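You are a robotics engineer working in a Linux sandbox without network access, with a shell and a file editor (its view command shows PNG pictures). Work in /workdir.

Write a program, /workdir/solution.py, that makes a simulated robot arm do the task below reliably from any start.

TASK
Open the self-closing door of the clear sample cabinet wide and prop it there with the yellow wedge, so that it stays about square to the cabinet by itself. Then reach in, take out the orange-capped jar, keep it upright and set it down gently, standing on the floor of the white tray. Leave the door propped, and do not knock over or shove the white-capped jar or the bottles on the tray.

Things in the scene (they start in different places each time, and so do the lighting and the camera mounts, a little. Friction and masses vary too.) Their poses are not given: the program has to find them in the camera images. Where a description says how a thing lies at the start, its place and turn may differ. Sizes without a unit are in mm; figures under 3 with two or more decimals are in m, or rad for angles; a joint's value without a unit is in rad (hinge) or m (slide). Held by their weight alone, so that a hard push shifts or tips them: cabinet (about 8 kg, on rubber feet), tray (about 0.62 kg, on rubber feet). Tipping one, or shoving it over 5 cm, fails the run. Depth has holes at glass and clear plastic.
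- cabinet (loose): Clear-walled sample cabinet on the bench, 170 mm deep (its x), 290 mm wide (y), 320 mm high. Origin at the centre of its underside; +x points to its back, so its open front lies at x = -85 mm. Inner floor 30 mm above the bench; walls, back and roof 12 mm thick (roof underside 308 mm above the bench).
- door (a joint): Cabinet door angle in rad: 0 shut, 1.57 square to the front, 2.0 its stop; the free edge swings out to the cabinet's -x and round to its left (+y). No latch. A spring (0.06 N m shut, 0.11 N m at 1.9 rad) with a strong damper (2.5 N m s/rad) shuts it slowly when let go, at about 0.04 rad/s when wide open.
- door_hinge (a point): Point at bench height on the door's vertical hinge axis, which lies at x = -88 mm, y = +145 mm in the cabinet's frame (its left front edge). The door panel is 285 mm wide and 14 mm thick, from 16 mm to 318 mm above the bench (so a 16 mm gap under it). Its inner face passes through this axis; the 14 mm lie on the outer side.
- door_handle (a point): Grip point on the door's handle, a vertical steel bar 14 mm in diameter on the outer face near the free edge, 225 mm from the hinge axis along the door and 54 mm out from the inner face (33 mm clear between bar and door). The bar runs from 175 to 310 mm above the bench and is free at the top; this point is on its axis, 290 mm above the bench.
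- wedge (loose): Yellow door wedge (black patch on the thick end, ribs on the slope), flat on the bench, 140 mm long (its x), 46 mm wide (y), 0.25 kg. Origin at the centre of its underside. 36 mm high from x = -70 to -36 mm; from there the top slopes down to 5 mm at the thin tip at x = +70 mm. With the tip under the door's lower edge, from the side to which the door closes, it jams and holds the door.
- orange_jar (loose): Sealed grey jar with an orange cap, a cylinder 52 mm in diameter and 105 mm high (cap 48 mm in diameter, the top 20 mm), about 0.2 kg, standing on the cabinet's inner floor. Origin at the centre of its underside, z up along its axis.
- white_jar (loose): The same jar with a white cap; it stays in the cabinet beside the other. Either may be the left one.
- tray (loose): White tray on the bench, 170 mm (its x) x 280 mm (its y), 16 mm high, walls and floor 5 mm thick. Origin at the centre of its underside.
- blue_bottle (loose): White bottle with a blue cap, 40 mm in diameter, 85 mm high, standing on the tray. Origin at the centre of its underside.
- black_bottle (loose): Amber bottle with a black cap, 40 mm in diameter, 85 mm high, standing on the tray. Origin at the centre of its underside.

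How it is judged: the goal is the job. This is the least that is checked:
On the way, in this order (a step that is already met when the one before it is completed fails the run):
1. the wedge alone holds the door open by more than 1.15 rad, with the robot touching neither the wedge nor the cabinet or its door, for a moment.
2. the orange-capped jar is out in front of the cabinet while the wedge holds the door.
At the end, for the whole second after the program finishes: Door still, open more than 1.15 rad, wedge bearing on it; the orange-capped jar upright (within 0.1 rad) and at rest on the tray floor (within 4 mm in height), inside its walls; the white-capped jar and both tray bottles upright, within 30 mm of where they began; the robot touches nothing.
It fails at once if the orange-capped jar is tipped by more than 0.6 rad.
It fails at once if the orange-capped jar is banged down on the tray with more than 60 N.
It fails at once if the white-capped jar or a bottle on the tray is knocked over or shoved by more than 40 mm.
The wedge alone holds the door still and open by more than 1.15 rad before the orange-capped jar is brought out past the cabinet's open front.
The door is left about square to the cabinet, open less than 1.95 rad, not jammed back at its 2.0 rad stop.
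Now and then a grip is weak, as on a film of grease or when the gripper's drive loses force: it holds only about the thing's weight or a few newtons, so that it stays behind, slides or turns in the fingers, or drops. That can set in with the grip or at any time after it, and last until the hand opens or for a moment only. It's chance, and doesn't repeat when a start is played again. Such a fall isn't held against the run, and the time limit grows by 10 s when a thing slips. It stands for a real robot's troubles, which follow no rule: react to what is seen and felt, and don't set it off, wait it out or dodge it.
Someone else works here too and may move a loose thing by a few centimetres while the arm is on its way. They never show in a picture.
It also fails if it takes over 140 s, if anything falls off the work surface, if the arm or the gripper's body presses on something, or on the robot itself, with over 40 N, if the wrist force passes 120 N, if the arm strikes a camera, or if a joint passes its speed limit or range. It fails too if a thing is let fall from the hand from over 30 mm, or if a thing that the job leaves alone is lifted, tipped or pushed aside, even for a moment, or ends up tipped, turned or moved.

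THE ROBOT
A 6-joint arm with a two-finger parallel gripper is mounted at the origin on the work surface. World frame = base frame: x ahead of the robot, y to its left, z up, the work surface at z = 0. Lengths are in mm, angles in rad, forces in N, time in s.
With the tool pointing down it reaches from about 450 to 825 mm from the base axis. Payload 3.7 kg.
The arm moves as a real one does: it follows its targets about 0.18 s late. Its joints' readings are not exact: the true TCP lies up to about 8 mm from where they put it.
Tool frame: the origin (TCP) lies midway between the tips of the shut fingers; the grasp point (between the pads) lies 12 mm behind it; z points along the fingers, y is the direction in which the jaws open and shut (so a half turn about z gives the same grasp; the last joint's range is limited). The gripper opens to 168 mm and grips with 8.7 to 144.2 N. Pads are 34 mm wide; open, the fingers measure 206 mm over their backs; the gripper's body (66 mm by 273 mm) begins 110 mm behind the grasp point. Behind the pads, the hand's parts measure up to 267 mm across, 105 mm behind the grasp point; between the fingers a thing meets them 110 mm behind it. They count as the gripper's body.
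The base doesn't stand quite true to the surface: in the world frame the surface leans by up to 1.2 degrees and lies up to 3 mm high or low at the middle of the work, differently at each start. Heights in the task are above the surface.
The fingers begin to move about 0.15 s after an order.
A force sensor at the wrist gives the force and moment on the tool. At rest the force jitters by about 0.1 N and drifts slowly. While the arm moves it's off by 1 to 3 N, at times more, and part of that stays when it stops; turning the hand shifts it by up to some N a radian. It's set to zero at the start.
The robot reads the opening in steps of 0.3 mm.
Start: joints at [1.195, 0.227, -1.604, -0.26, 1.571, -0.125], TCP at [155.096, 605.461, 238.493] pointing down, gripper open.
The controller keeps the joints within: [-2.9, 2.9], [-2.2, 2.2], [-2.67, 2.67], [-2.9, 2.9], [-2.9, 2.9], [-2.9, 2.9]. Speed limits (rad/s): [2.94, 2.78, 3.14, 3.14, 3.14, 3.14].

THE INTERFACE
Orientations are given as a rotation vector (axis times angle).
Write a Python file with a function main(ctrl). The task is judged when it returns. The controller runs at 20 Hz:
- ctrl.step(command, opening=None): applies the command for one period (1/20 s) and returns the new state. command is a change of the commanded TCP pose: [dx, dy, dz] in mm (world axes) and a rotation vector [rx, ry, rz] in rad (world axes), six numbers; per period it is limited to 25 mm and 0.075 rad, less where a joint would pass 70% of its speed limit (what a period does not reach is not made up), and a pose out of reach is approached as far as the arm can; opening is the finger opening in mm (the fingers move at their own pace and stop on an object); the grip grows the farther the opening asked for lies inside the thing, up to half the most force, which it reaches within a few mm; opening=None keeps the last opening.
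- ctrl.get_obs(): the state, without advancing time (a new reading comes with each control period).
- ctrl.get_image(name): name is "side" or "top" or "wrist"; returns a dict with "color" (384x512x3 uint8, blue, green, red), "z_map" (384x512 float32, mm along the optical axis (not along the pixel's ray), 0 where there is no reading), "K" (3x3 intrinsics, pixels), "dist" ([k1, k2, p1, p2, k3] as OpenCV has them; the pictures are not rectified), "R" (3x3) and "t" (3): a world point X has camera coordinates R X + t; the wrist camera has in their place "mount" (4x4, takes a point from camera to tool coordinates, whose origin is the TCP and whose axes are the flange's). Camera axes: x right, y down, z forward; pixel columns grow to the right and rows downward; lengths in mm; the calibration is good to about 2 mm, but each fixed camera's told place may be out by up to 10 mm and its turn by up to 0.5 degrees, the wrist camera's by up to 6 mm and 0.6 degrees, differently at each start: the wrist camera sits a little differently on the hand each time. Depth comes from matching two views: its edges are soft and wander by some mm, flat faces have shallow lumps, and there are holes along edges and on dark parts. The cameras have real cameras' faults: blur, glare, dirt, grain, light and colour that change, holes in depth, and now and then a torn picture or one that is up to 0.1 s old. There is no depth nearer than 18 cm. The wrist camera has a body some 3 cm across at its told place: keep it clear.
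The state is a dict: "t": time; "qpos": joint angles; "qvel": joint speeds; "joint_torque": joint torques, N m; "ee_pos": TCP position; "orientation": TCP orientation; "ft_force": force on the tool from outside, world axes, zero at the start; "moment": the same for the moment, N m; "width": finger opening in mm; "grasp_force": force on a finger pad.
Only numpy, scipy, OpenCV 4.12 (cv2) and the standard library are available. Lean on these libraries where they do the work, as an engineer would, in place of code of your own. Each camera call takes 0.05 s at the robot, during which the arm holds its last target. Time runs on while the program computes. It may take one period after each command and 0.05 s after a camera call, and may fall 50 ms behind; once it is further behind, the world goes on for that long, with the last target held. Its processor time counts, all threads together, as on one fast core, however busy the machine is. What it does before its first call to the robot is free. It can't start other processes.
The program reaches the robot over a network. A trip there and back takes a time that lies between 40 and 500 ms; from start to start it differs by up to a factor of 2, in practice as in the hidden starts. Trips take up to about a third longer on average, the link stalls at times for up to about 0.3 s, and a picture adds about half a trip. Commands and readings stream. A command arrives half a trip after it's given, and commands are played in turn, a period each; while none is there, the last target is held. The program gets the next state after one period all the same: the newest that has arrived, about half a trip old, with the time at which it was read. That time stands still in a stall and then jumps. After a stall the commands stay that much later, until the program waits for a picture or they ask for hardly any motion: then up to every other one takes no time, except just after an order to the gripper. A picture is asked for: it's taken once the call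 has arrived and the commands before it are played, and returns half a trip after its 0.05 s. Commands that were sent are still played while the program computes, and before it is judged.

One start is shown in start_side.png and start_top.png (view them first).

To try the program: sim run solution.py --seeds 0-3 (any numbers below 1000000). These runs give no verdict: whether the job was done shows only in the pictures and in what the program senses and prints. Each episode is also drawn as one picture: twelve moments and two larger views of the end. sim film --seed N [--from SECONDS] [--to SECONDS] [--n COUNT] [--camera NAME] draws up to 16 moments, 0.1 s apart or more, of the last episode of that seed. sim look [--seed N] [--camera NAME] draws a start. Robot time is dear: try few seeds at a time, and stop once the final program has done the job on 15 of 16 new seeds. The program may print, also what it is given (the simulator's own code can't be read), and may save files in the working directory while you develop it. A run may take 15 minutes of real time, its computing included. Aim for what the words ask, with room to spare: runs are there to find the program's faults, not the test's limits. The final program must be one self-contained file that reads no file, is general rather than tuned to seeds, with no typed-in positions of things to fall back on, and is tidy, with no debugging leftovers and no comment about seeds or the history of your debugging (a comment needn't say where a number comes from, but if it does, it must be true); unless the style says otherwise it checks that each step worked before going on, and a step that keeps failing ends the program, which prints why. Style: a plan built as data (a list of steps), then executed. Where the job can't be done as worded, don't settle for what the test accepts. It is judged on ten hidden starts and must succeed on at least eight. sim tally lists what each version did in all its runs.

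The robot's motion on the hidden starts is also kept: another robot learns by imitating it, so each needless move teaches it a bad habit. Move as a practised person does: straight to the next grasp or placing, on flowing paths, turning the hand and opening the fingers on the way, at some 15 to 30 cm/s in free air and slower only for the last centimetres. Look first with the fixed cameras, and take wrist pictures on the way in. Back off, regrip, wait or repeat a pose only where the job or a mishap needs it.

View /workdir/start_side.png

View /workdir/start_top.png

```bash
cd /workdir; ls -la; sim --help; sim run --help; sim look --help; sim film --help; nproc; python3 -V
```

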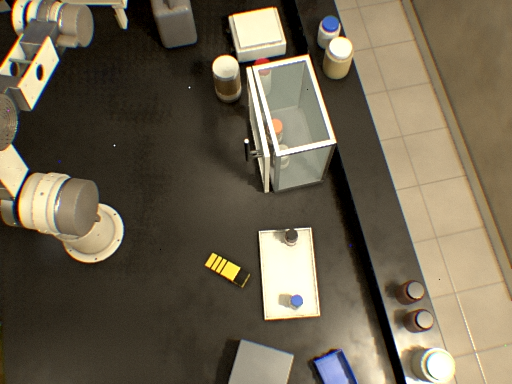

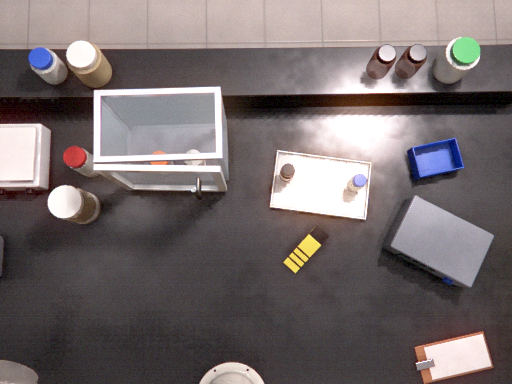

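```text
total 628
drwxr-xr-x  3 agent agent   4096 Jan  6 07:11 .
drwxr-xr-x 23 root  root    4096 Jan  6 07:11 ..
drwxr-xr-x  2 agent agent   4096 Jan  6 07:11 pics
-rw-r--r--  1 agent agent 309294 Jan  1  1970 start_side.png
-rw-r--r--  1 agent agent 317494 Jan  1  1970 start_top.png
usage: sim [-h] {run,look,film,tally} ...

positional arguments:
  {run,look,film,tally}

options:
  -h, --help            show this help message and exit
usage: sim run [-h] [--seeds SEEDS] [--film] program

positional arguments:
  program

options:
  -h, --help     show this help message and exit
  --seeds SEEDS
  --film
usage: sim look [-h] [--seed SEED] [--camera CAMERA]

options:
  -h, --help       show this help message and exit
  --seed SEED
  --camera CAMERA
usage: sim film [-h] [--seed SEED] [--from START] [--to STOP] [--n N]
                [--camera CAMERA]

options:
  -h, --help       show this help message and exit
  --seed SEED
  --from START
  --to STOP
  --n N
  --camera CAMERA
4
Python 3.13.15
```

```bash
cd /workdir; mkdir -p data; cat > grab.py <<'E'
import pickle, os, time
def main(ctrl):
    o=ctrl.get_obs(); d={'obs':o}
    for n in ('top','side','wrist'):
        d[n]=ctrl.get_image(n); print(n, ctrl.get_obs()['t'])
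    d['top2']=ctrl.get_image('top'); d['side2']=ctrl.get_image('side')
    i=0
    while os.path.exists(f'data/s{i}.pkl'): i+=1
    pickle.dump(d,open(f'data/s{i}.pkl','wb'))
    print(i,o)
    for n in ('top','side','wrist'):
        print({k:v for k,v in d[n].items() if k not in('color','z_map')})
E
sim run grab.py --seeds 0-1; ls data pics; sim tally
```

```text
seed 0: ran (3.46 s)
  peaks (forces smoothed over 0.04 s; joint_speed as a share of its limit): {'wrist_N': 0.03, 'joint_speed': 0.0}
  printed:
    top 0.3083
    side 0.7333
    wrist 1.1667
    0 {'t': 0.0, 'qpos': array([ 1.19489972,  0.22723378, -1.60423221, -0.25952422,  1.57080732,
           -0.12510392]), 'qvel': array([ 0.00081309, -0.00047486, -0.00121571, -0.00040489, -0.00127286,
           -0.00034789]), 'joint_torque': array([-8.84144968e-02, -4.50405439e+01,  3.70157865e+01, -8.79104280e+00,
           -4.18934484e-02,  2.79780144e-03]), 'ee_pos': array([155.01828998, 605.2686964 , 237.97290918]), 'orientation': array([ 2.48137619e+00,  1.92581548e+00, -1.55644942e-03]), 'ft_force': array([0., 0., 0.]), 'moment': array([-2.76109733e-05, -3.88495216e-04,  2.35004796e-04]), 'grasp_force': 0.0, 'width': 167.929}
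    {'K': array([[481.12,   0.  , 261.82],
           [  0.  , 481.12, 194.22],
           [  0.  ,   0.  ,   1.  ]]), 'dist': array([0.0317, 0.    , 0.    , 0.    , 0.    ]), 'R': array([[-0.01017645, -0.99990165, -0.00965069],
           [-0.99176631,  0.01132481, -0.12755915],
           [ 0.1276559 ,  0.00827313, -0.99178401]]), 't': array([ -76.69403506,  558.54910641, 1312.79465161])}
    {'K': array([[487.04      ,   0.        , 261.47333333],
           [  0.        , 487.04      , 204.72666667],
           [  0.        ,   0.        ,   1.        ]]), 'dist': array([-0.0193,  0.    ,  0.    ,  0.    ,  0.    ]), 'R': array([[ 0.98922215, -0.14631726, -0.00555024],
           [-0.13999602, -0.93401888, -0.32864852],
           [ 0.04290292,  0.32588341, -0.94443599]]), 't': array([-536.85300704,   58.78790881, 1588.33921904])}
    {'K': array([[359.016,   0.   , 260.62 ],
           [  0.   , 359.016, 196.228],
           [  0.   ,   0.   ,   1.   ]]), 'dist': array([0.1139, 0.    , 0.    , 0.    , 0.    ]), 'mount': array([[ 5.50366004e-04, -9.66883651e-01, -2.55216970e-01,
             8.63721284e+01],
           [ 9.99999770e-01,  4.30842884e-04,  5.24224295e-04,
             1.96014784e+01],
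           [-3.96905485e-04, -2.55217200e-01,  9.66883666e-01,
            -2.20964228e+02],
           [ 0.00000000e+00,  0.00000000e+00,  0.00000000e+00,
             1.00000000e+00]])}
seed 1: ran (4.78 s)
  peaks (forces smoothed over 0.04 s; joint_speed as a share of its limit): {'wrist_N': 0.04, 'joint_speed': 0.0}
  printed:
    top 0.4917
    side 1.1833
    wrist 1.875
    1 {'t': 0.0, 'qpos': array([ 1.19491046,  0.22722628, -1.60423429, -0.25952777,  1.57082201,
           -0.12509915]), 'qvel': array([-0.00023106,  0.00032002, -0.00112202, -0.00093282,  0.00182739,
            0.00131275]), 'joint_torque': array([-7.73946884e-01, -4.43720886e+01,  3.71871125e+01, -8.84731923e+00,
           -7.43615706e-02,  6.55801763e-03]), 'ee_pos': array([155.00781506, 605.27281558, 237.97723911]), 'orientation': array([ 2.48138404e+00,  1.92583342e+00, -1.55609237e-03]), 'ft_force': array([0., 0., 0.]), 'moment': array([0.00450288, 0.00300175, 0.00169673]), 'grasp_force': 0.0, 'width': 167.929}
    {'K': array([[481.12,   0.  , 261.82],
           [  0.  , 481.12, 194.22],
           [  0.  ,   0.  ,   1.  ]]), 'dist': array([0.0317, 0.    , 0.    , 0.    , 0.    ]), 'R': array([[-0.02028328, -0.99978743, -0.00369853],
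           [-0.99262652,  0.0205799 , -0.11945317],
           [ 0.11950389,  0.00124836, -0.99283295]]), 't': array([ -52.34279428,  549.45079863, 1335.0796294 ])}
    {'K': array([[487.04      ,   0.        , 261.47333333],
           [  0.        , 487.04      , 204.72666667],
           [  0.        ,   0.        ,   1.        ]]), 'dist': array([-0.0193,  0.    ,  0.    ,  0.    ,  0.    ]), 'R': array([[ 0.98370488, -0.17764481, -0.02769519],
           [-0.17751693, -0.93525036, -0.30625888],
           [ 0.02850337,  0.30618472, -0.95154531]]), 't': array([-535.08872193,   82.85028724, 1603.08682027])}
    {'K': array([[359.016,   0.   , 260.62 ],
           [  0.   , 359.016, 196.228],
           [  0.   ,   0.   ,   1.   ]]), 'dist': array([0.1139, 0.    , 0.    , 0.    , 0.    ]), 'mount': array([[ 5.50366004e-04, -9.66883651e-01, -2.55216970e-01,
             8.63714312e+01],
           [ 9.99999770e-01,  4.30842884e-04,  5.24224295e-04,
             1.96079075e+01],
           [-3.96905485e-04, -2.55217200e-01,  9.66883666e-01,
            -2.20959714e+02],
           [ 0.00000000e+00,  0.00000000e+00,  0.00000000e+00,
             1.00000000e+00]])}
2 run
data:
s0.pkl
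s1.pkl

pics:
version 1, grab.py: 2 runs, on seeds 0-1; peak wrist force 0 N, highest fall 0 mm, largest shift of a thing to be left alone 0 mm
The program as it stands hasn't run.
```

```bash
cd /workdir; sim run grab.py --seeds 2-11 | grep -E "seed|top [0-9]"; cat > view.py <<'E'
import pickle,cv2,numpy as np
D=[pickle.load(open(f'data/s{i}.pkl','rb')) for i in range(12)]
for n in ('top','side'):
    cv2.imwrite(f'v_{n}.png',np.vstack([np.hstack([D[r*3+c][n]['color'] for c in range(3)]) for r in range(4)]))
d=D[0]
def dz(z,a,b):
    c=cv2.applyColorMap(np.clip((z-a)/(b-a)*255,0,255).astype(np.uint8),cv2.COLORMAP_TURBO); c[z==0]=0; return c
im=np.vstack([np.hstack([d[n]['color'] for n in('top','side','wrist')]),np.hstack([dz(d['top']['z_map'],1000,1500),dz(d['side']['z_map'],1200,1800),dz(d['wrist']['z_map'],200,700)])])
cv2.imwrite('v.png',im)
E
python3 view.py; ls -la pics
```

View /workdir/v_top.png

View /workdir/v_side.png

View /workdir/v.png

```text
seed 2: ran (4.73 s)
    top 0.45
seed 3: ran (3.67 s)
    top 0.325
seed 4: ran (4.81 s)
    top 0.5
seed 5: ran (3.43 s)
    top 0.2917
seed 6: ran (3.67 s)
    top 0.325
seed 7: ran (3.34 s)
    top 0.2917
seed 8: ran (4.05 s)
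    top 0.3833
seed 9: ran (4.1 s)
    top 0.375
seed 10: ran (4.81 s)
    top 0.475
seed 11: ran (4.67 s)
    top 0.4833
total 8
drwxr-xr-x 2 agent agent 4096 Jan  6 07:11 .
drwxr-xr-x 4 agent agent 4096 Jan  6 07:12 ..
```

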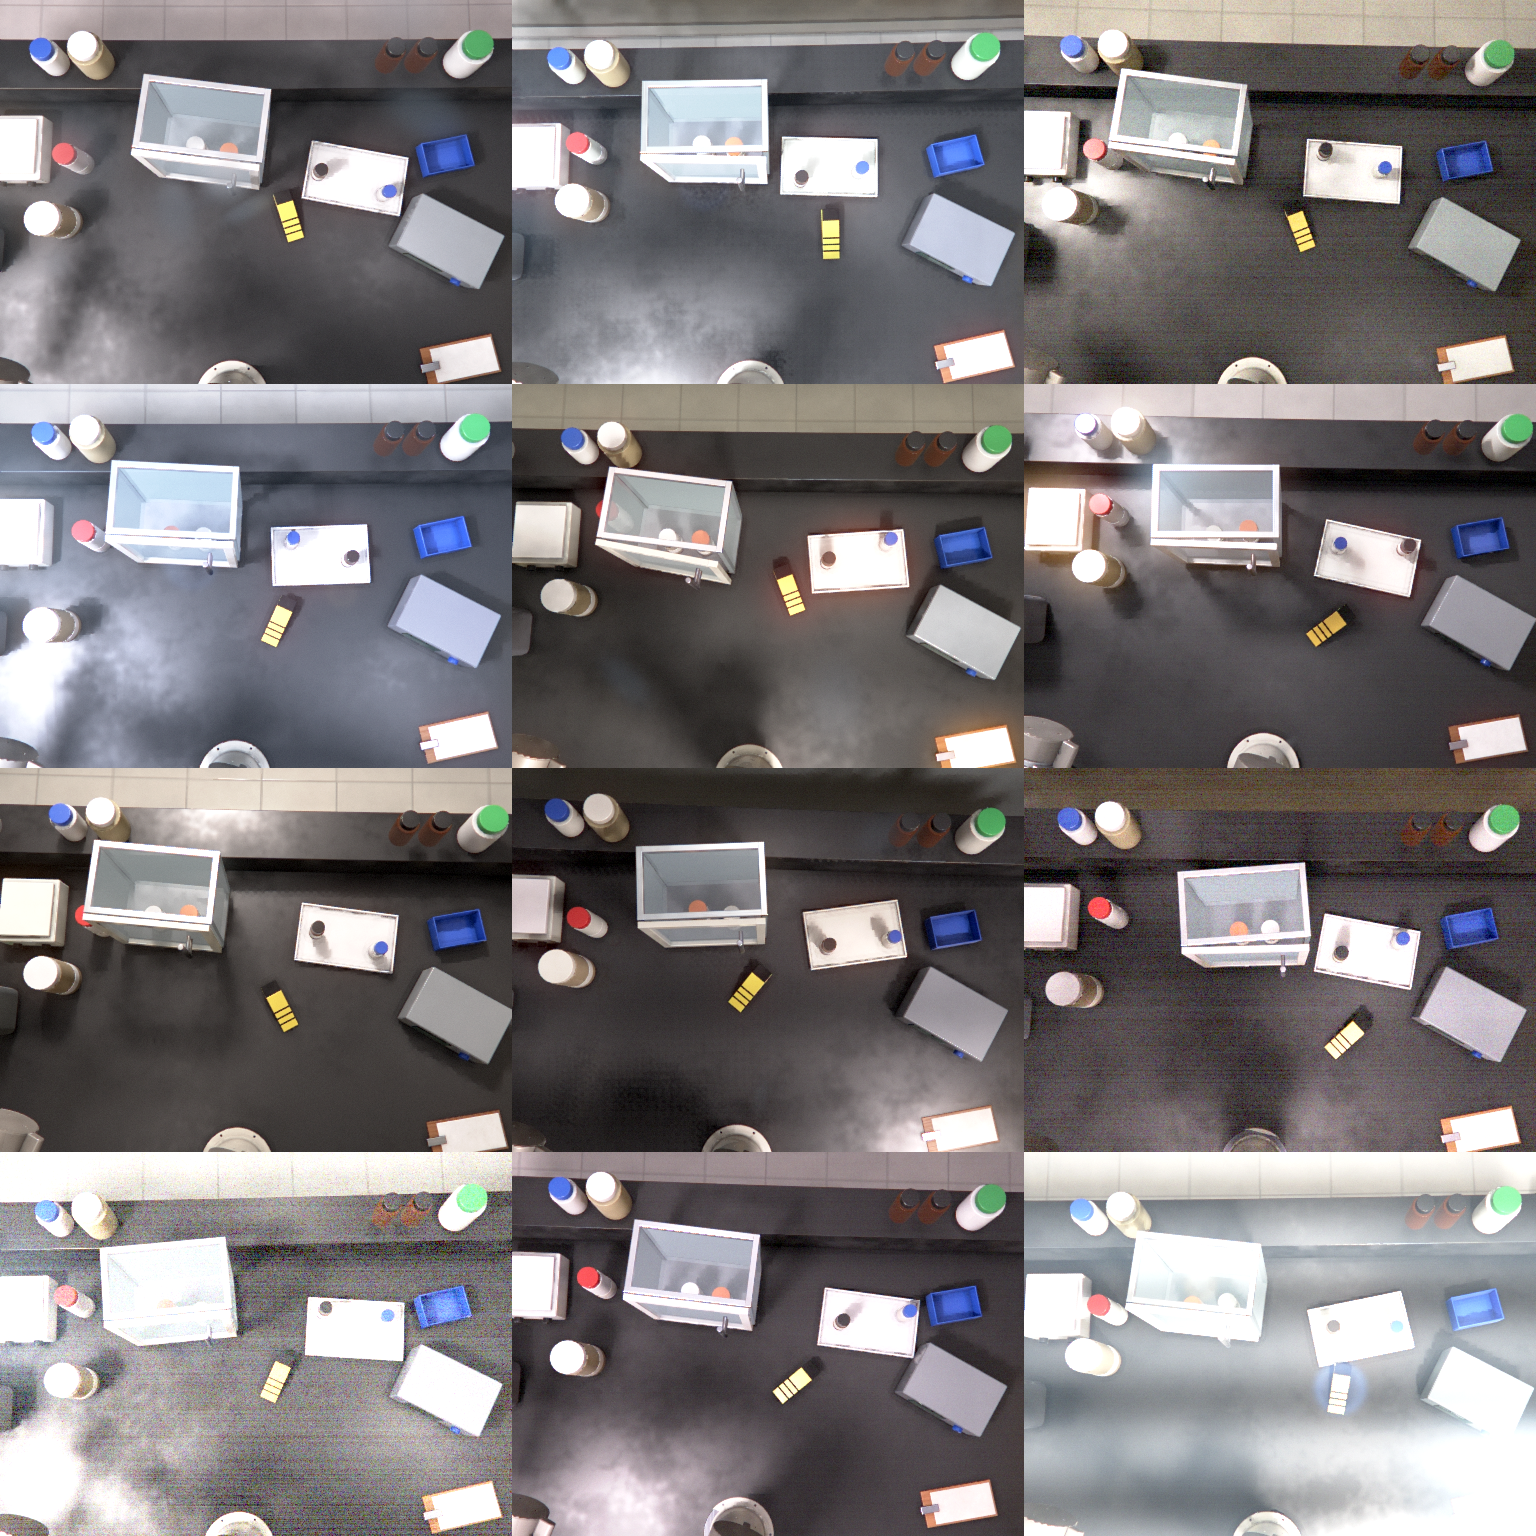

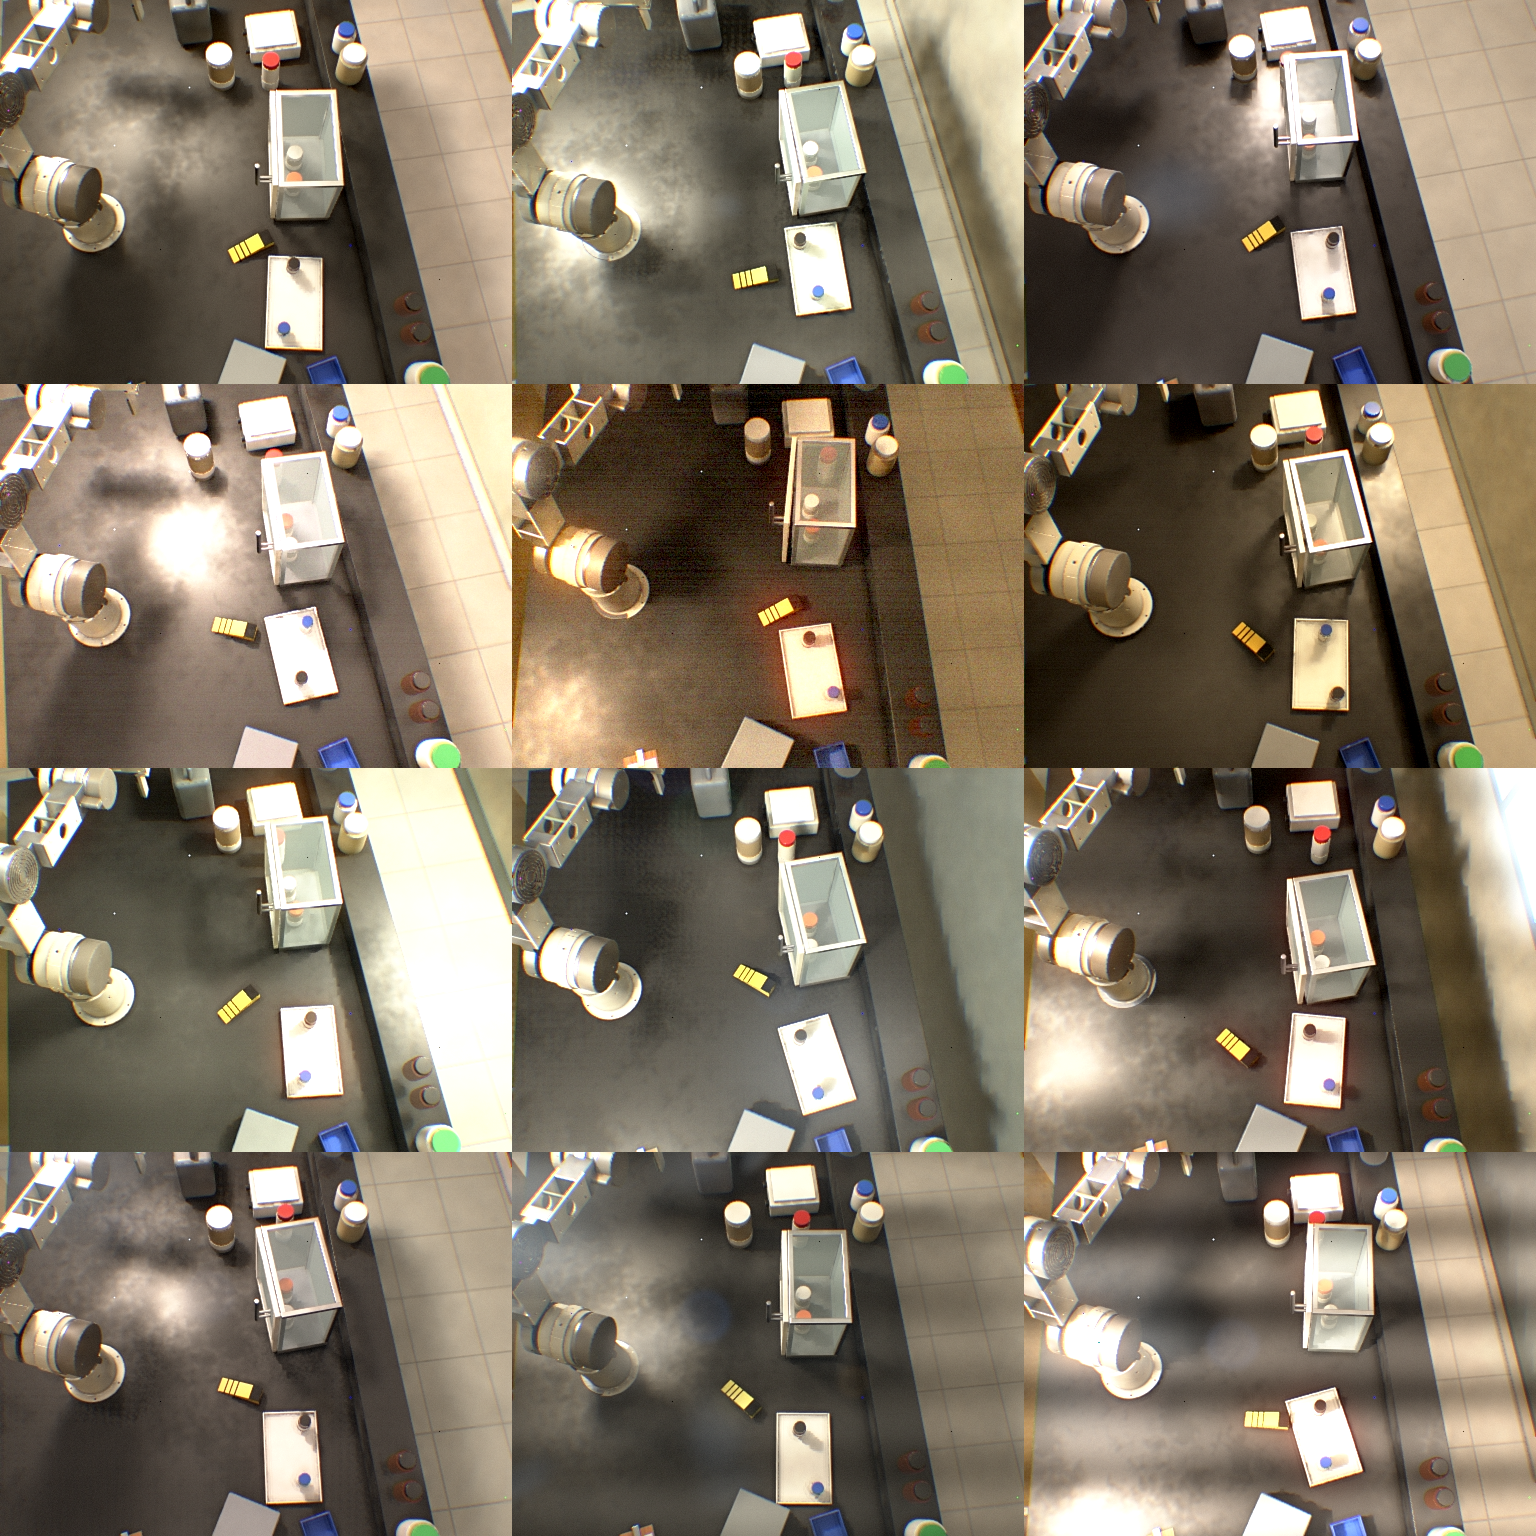

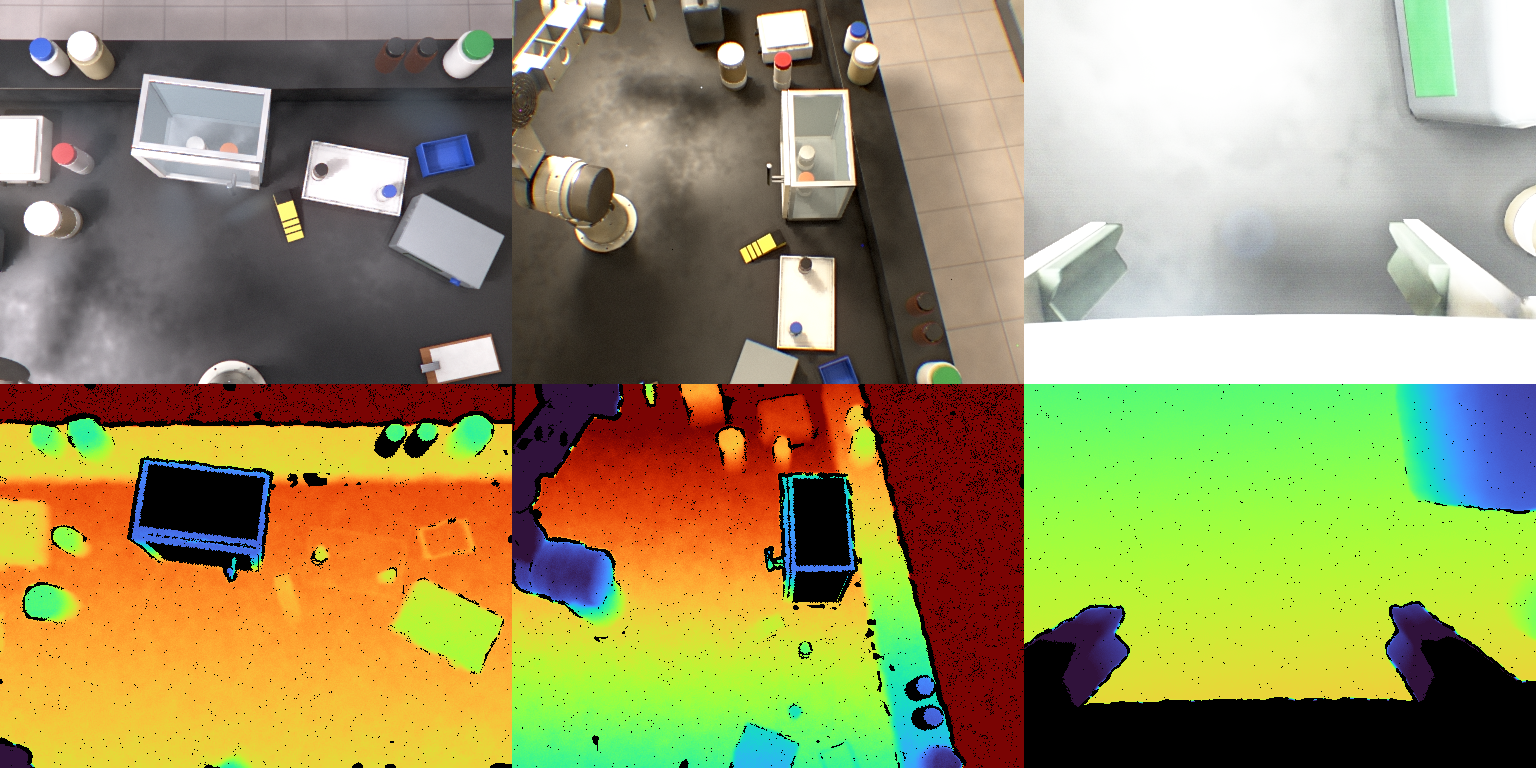

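```bash
cd /workdir; cat > util.py <<'E'
import pickle,cv2,numpy as np
from scipy.spatial.transform import Rotation as Rot
np.set_printoptions(precision=3,suppress=True,linewidth=160)
def load(i): return pickle.load(open(f'data/s{i}.pkl','rb'))
def cloud(im):
    v,u=np.mgrid[:384,:512]
    n=cv2.undistortPoints(np.stack([u,v],-1).reshape(-1,1,2).astype(np.float32),im['K'],im['dist']).reshape(384,512,2)
    z=im['z_map']; P=np.dstack([n*z[...,None],z])
    return (P-im['t'])@im['R'], z>0
def dz(z,a,b):
    return cv2.applyColorMap(np.clip((z-a)/(b-a)*255,0,255).astype(np.uint8),cv2.COLORMAP_TURBO)
E
cat > view.py <<'E'
from util import *
rows=[]
for i in (0,4):
  d=load(i);r=[]
  for n,box in (('top',(70,50,320,260)),('side',(170,40,420,250))):
    W,ok=cloud(d[n]); h=dz(W[...,2],-20,340); h[~ok]=0
    x0,y0,x1,y1=box
    r.append(np.vstack([cv2.resize(a[y0:y1,x0:x1],None,fx=3.5,fy=3.5,interpolation=cv2.INTER_CUBIC) for a in (d[n]['color'],h)]))
  cv2.imwrite(f'v{i}.png',np.hstack(r))
# ortho
ims=[]
for i in (0,4):
  d=load(i)
  for n in('top','side'):
    W,ok=cloud(d[n]); P=W[ok]; P=P[np.argsort(P[:,2])]
    o=np.zeros((500,750,3),np.uint8)
    c=dz(P[:,2:3],-20,340)[:,0]
    r=((950-P[:,0])/2).astype(int); k=((800-P[:,1])/2).astype(int); m=(r>=0)&(r<499)&(k>=0)&(k<749)
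    for a in(0,1):
      for b in (0,1): o[r[m]+a,k[m]+b]=c[m]
    for x in range(0,1000,100): cv2.putText(o,str(x),(0,(950-x)//2),0,.4,(255,255,255))
    for y in range(-700,800,100): cv2.putText(o,str(y),((800-y)//2,495),0,.4,(255,255,255))
    ims.append(o)
cv2.imwrite('v.png',np.vstack([np.hstack(ims[:2]),np.hstack(ims[2:])]))
for n in('top','side'): print(-d[n]['R'].T@d[n]['t'])
E
python3 view.py
```

View /workdir/v0.png

View /workdir/v.png

```text
[ 381.474  -74.832 1392.667]
[ 503.298 -534.264 1554.319]
```

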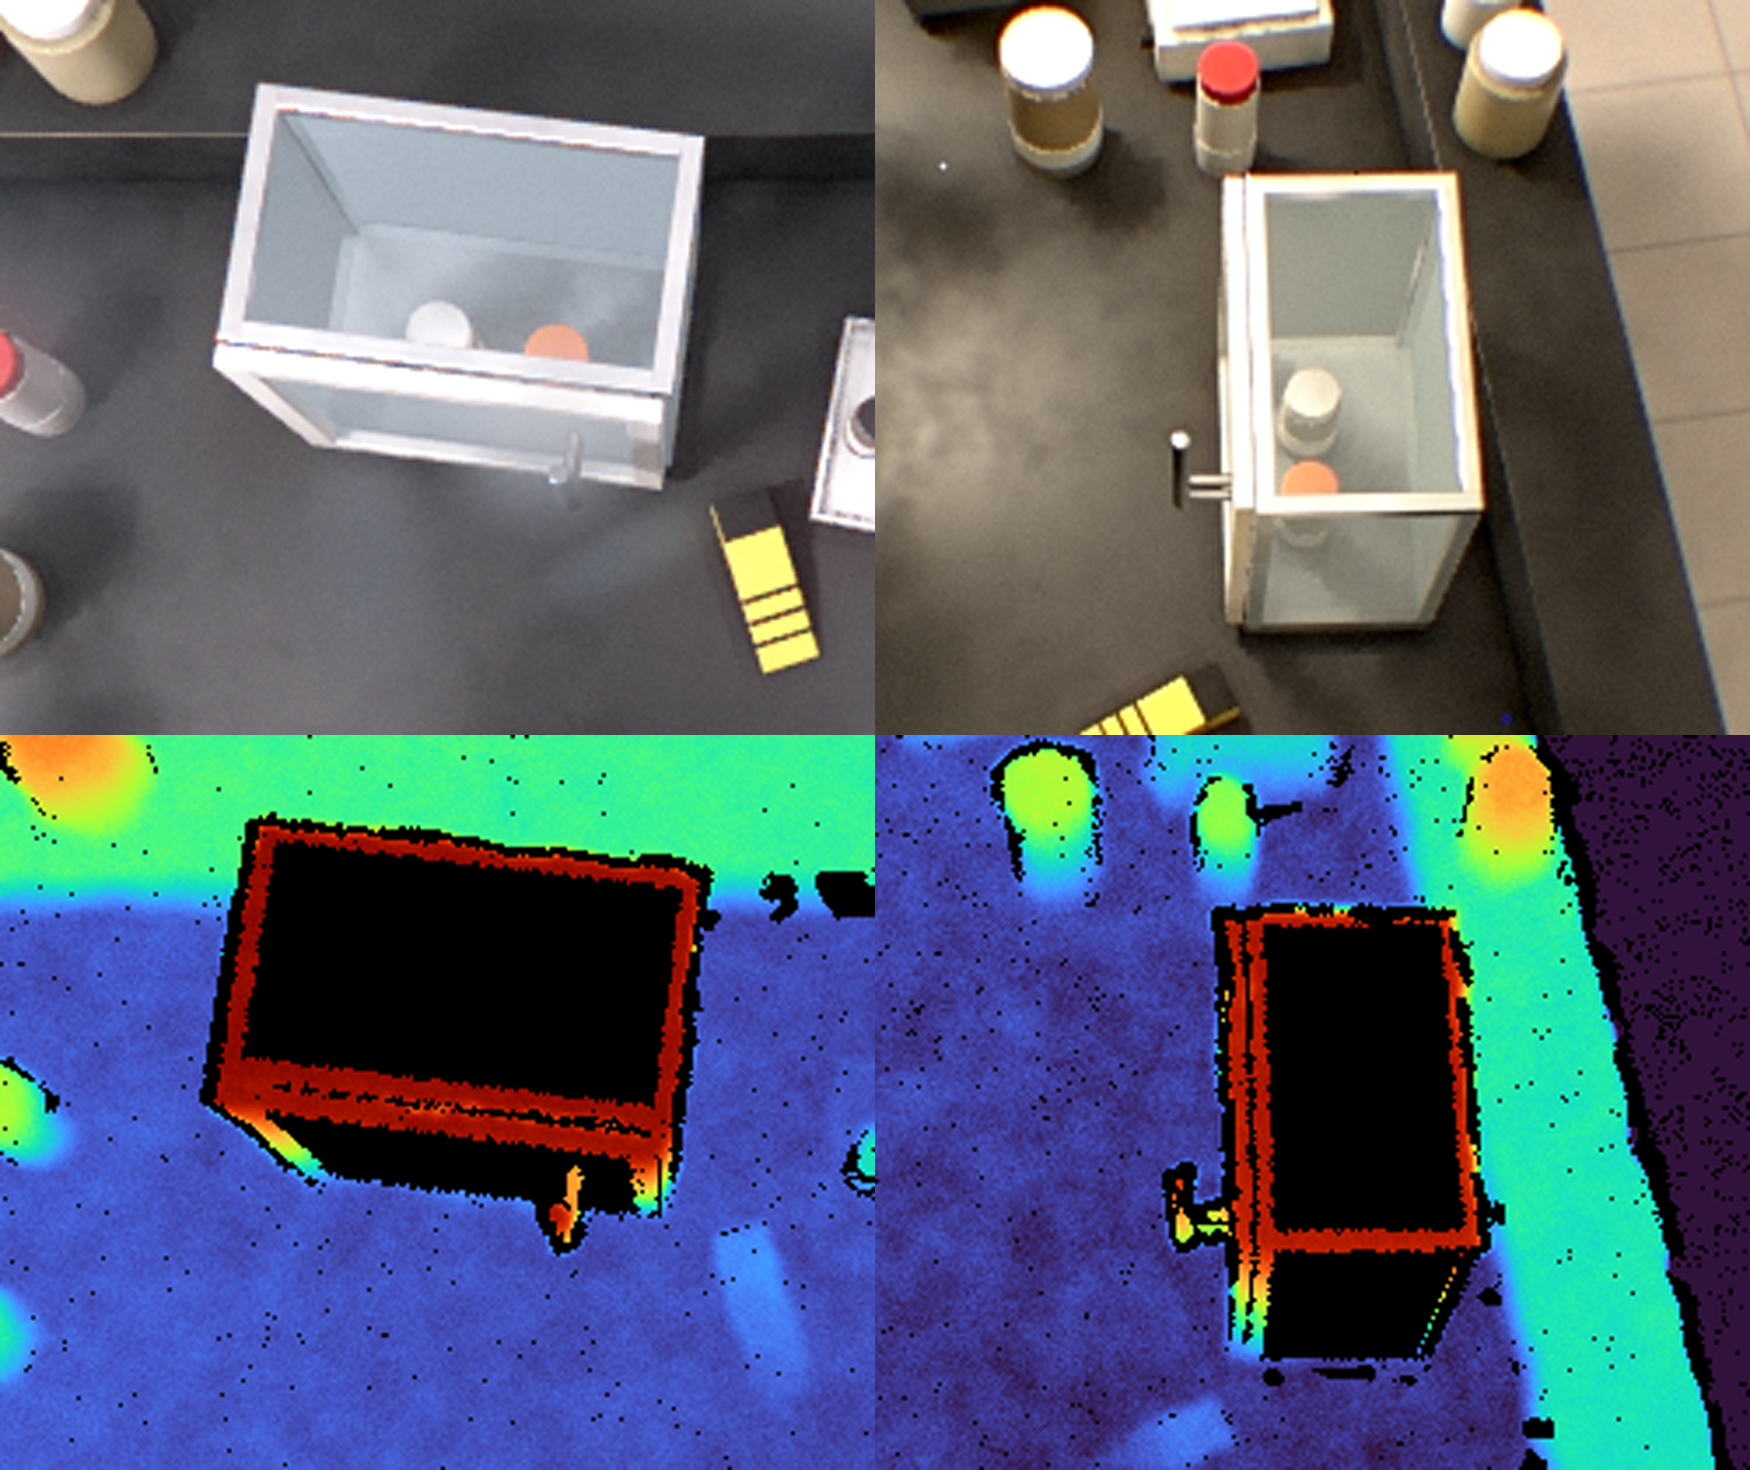

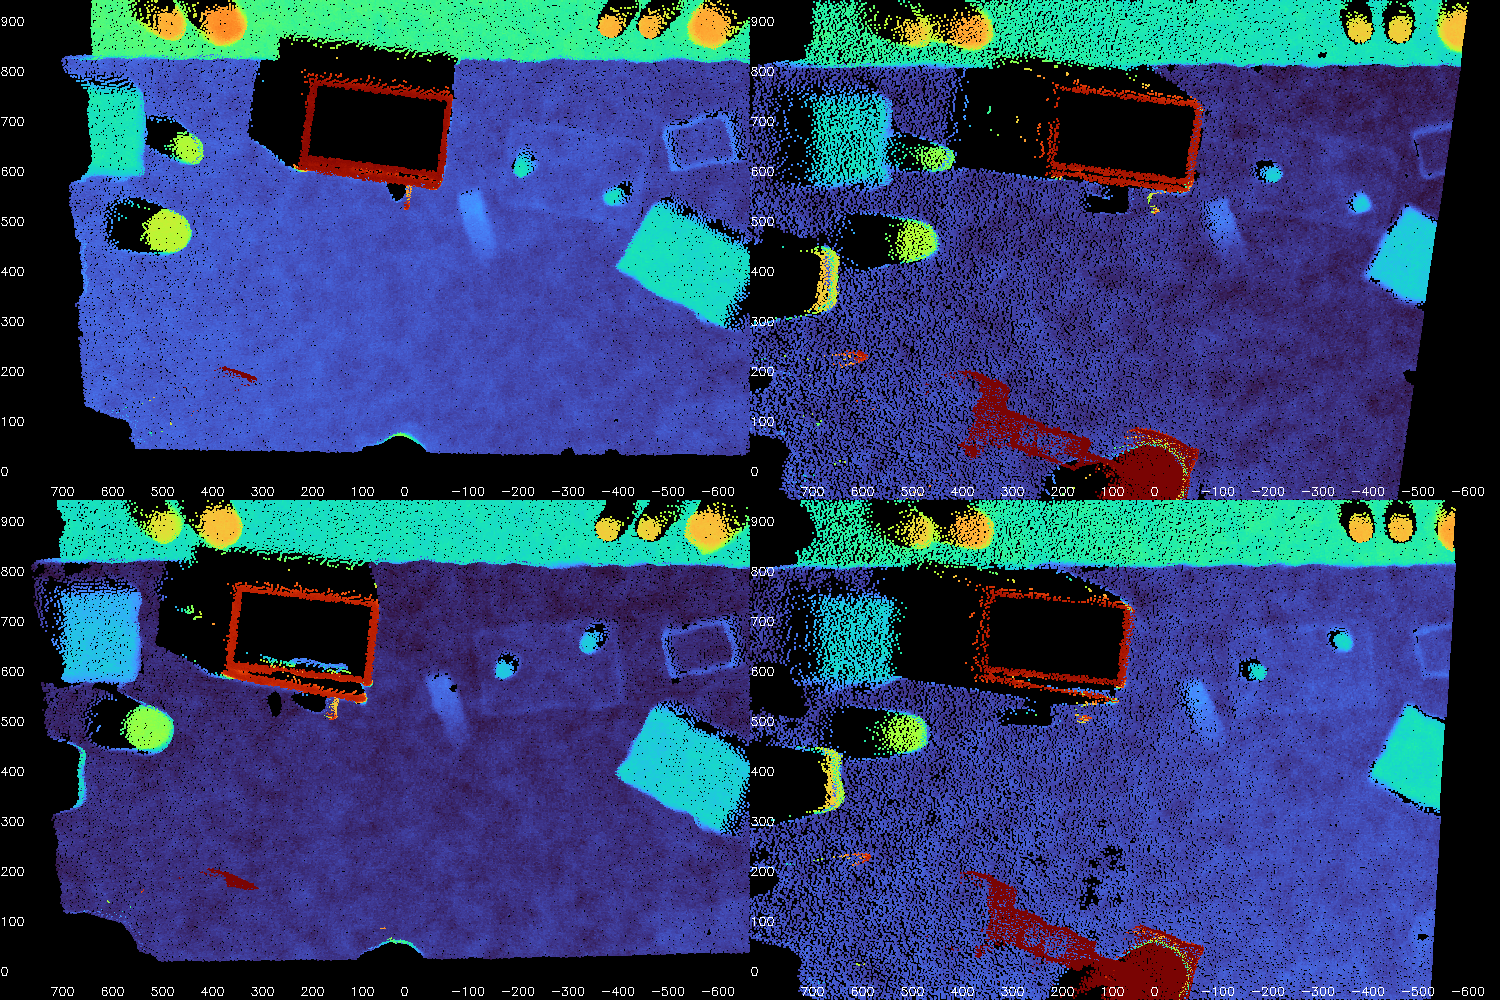

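```bash
cd /workdir; cat > explore.py <<'E'
import pickle, numpy as np
from scipy.spatial.transform import Rotation as Rot
def main(ctrl):
    o=ctrl.get_obs(); log=[]; ims=[]
    st={'p':o['ee_pos'].copy(),'R':Rot.from_rotvec(o['orientation'])}
    def ori(yaw,tilt=0,roll=0): return Rot.from_euler('z',yaw)*Rot.from_euler('y',-tilt)*Rot.from_euler('x',np.pi+roll)
    def go(p,R,T,w=None):
        p0,R0=st['p'],st['R']; n=int(T*20); rv=(R*R0.inv()).as_rotvec(); s0=0
        for i in range(1,n+1):
            s=.5-.5*np.cos(np.pi*i/n)
            o=ctrl.step(np.r_[(p-p0)*(s-s0),rv*(s-s0)],w); s0=s
            log.append((o,p0+(p-p0)*s,(Rot.from_rotvec(rv*s)*R0).as_rotvec()))
        st['p'],st['R']=np.array(p,float),R
    def snap(*names):
        for i in range(8): log.append((ctrl.step(np.zeros(6)),st['p'],st['R'].as_rotvec()))
        for n in names: ims.append((n,ctrl.get_image(n),ctrl.get_obs()))
    go(np.array([300,450,400.]),ori(.8),2)
    go(np.array([520,0,380.]),ori(0),2.5,60); snap('wrist','top','side')
    go(np.array([480,-120,130.]),ori(.3),2,80); snap('wrist')
    go(np.array([470,30,200.]),ori(0,.6),2.5,80); snap('wrist','top','side')
    go(np.array([480,-250,250.]),ori(-.3,.6,.4),2.5,80); snap('wrist')
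    go(np.array([420,0,120.]),ori(-1.57),3,50); snap('wrist','side')
    pickle.dump((log,ims),open('data/ex.pkl','wb'))
    for n,i,o in ims: print(n,o['ee_pos'],o['qpos'],o['ft_force'])
E
sim run explore.py --seeds 0 --film; ls pics
```

```text
seed 0: stopped at 19.03 s: the arm or the gripper's body pressed on something with over 40 N (gripper body/arm wrist3 on cabinet_c1) (19.03 s)
  peaks (forces smoothed over 0.04 s; joint_speed as a share of its limit): {'wrist_N': 43.25, 'joint_speed': 0.35}
seed 0 drawn, picture: /workdir/pics/film_13_0.png
1 run
film_13_0.png
```

View /workdir/pics/film_13_0.png

```bash
cd /workdir; ls data; sim look --camera foo
```

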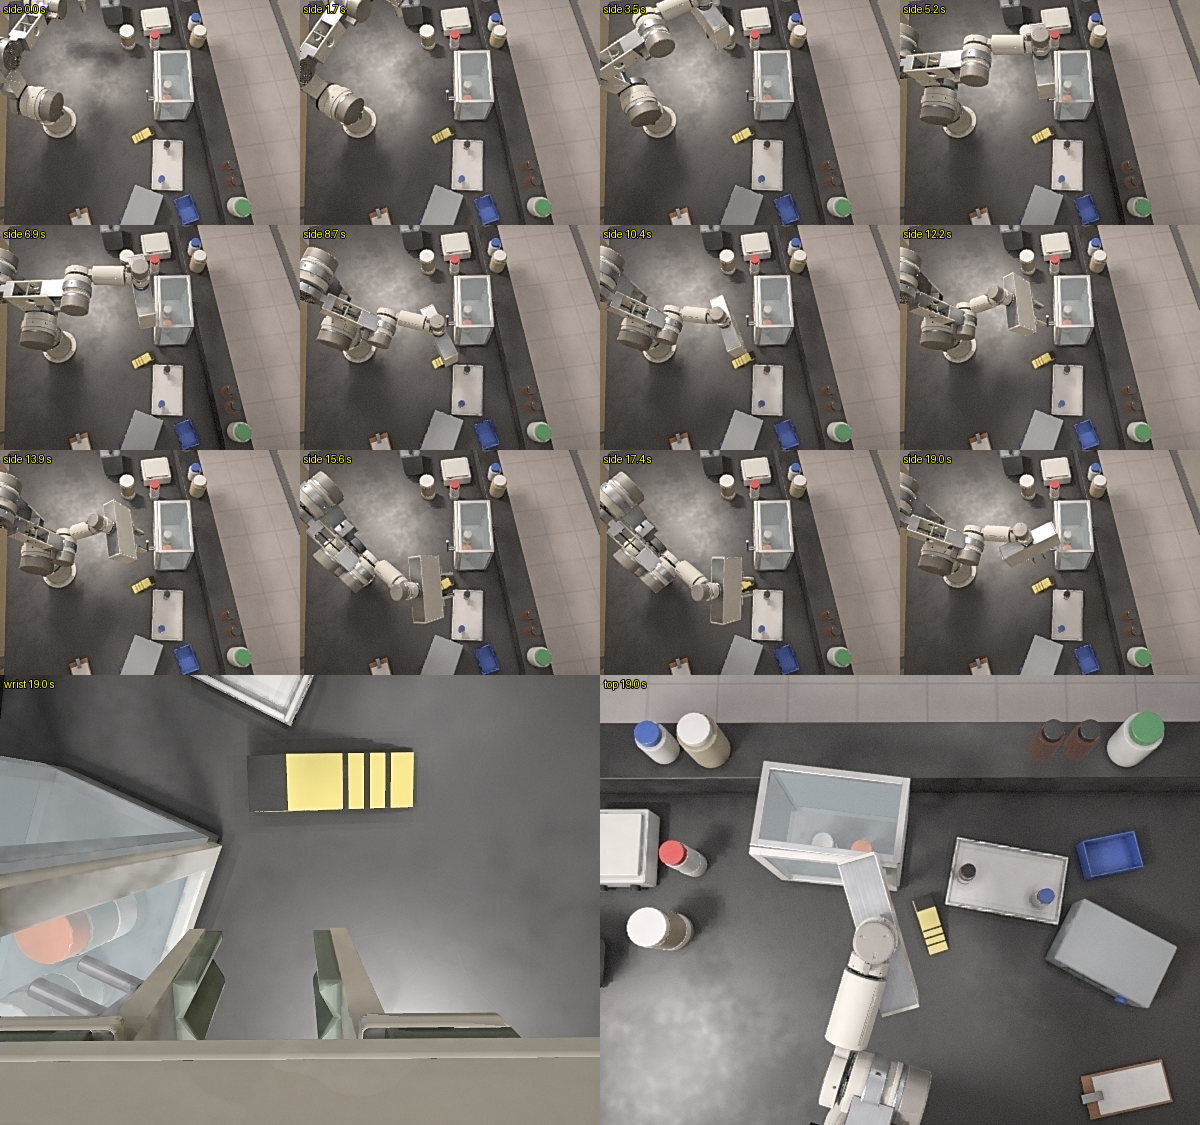

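```text
s0.pkl
s1.pkl
s10.pkl
s11.pkl
s2.pkl
s3.pkl
s4.pkl
s5.pkl
s6.pkl
s7.pkl
s8.pkl
s9.pkl
refused: cameras: side, top, wrist
```

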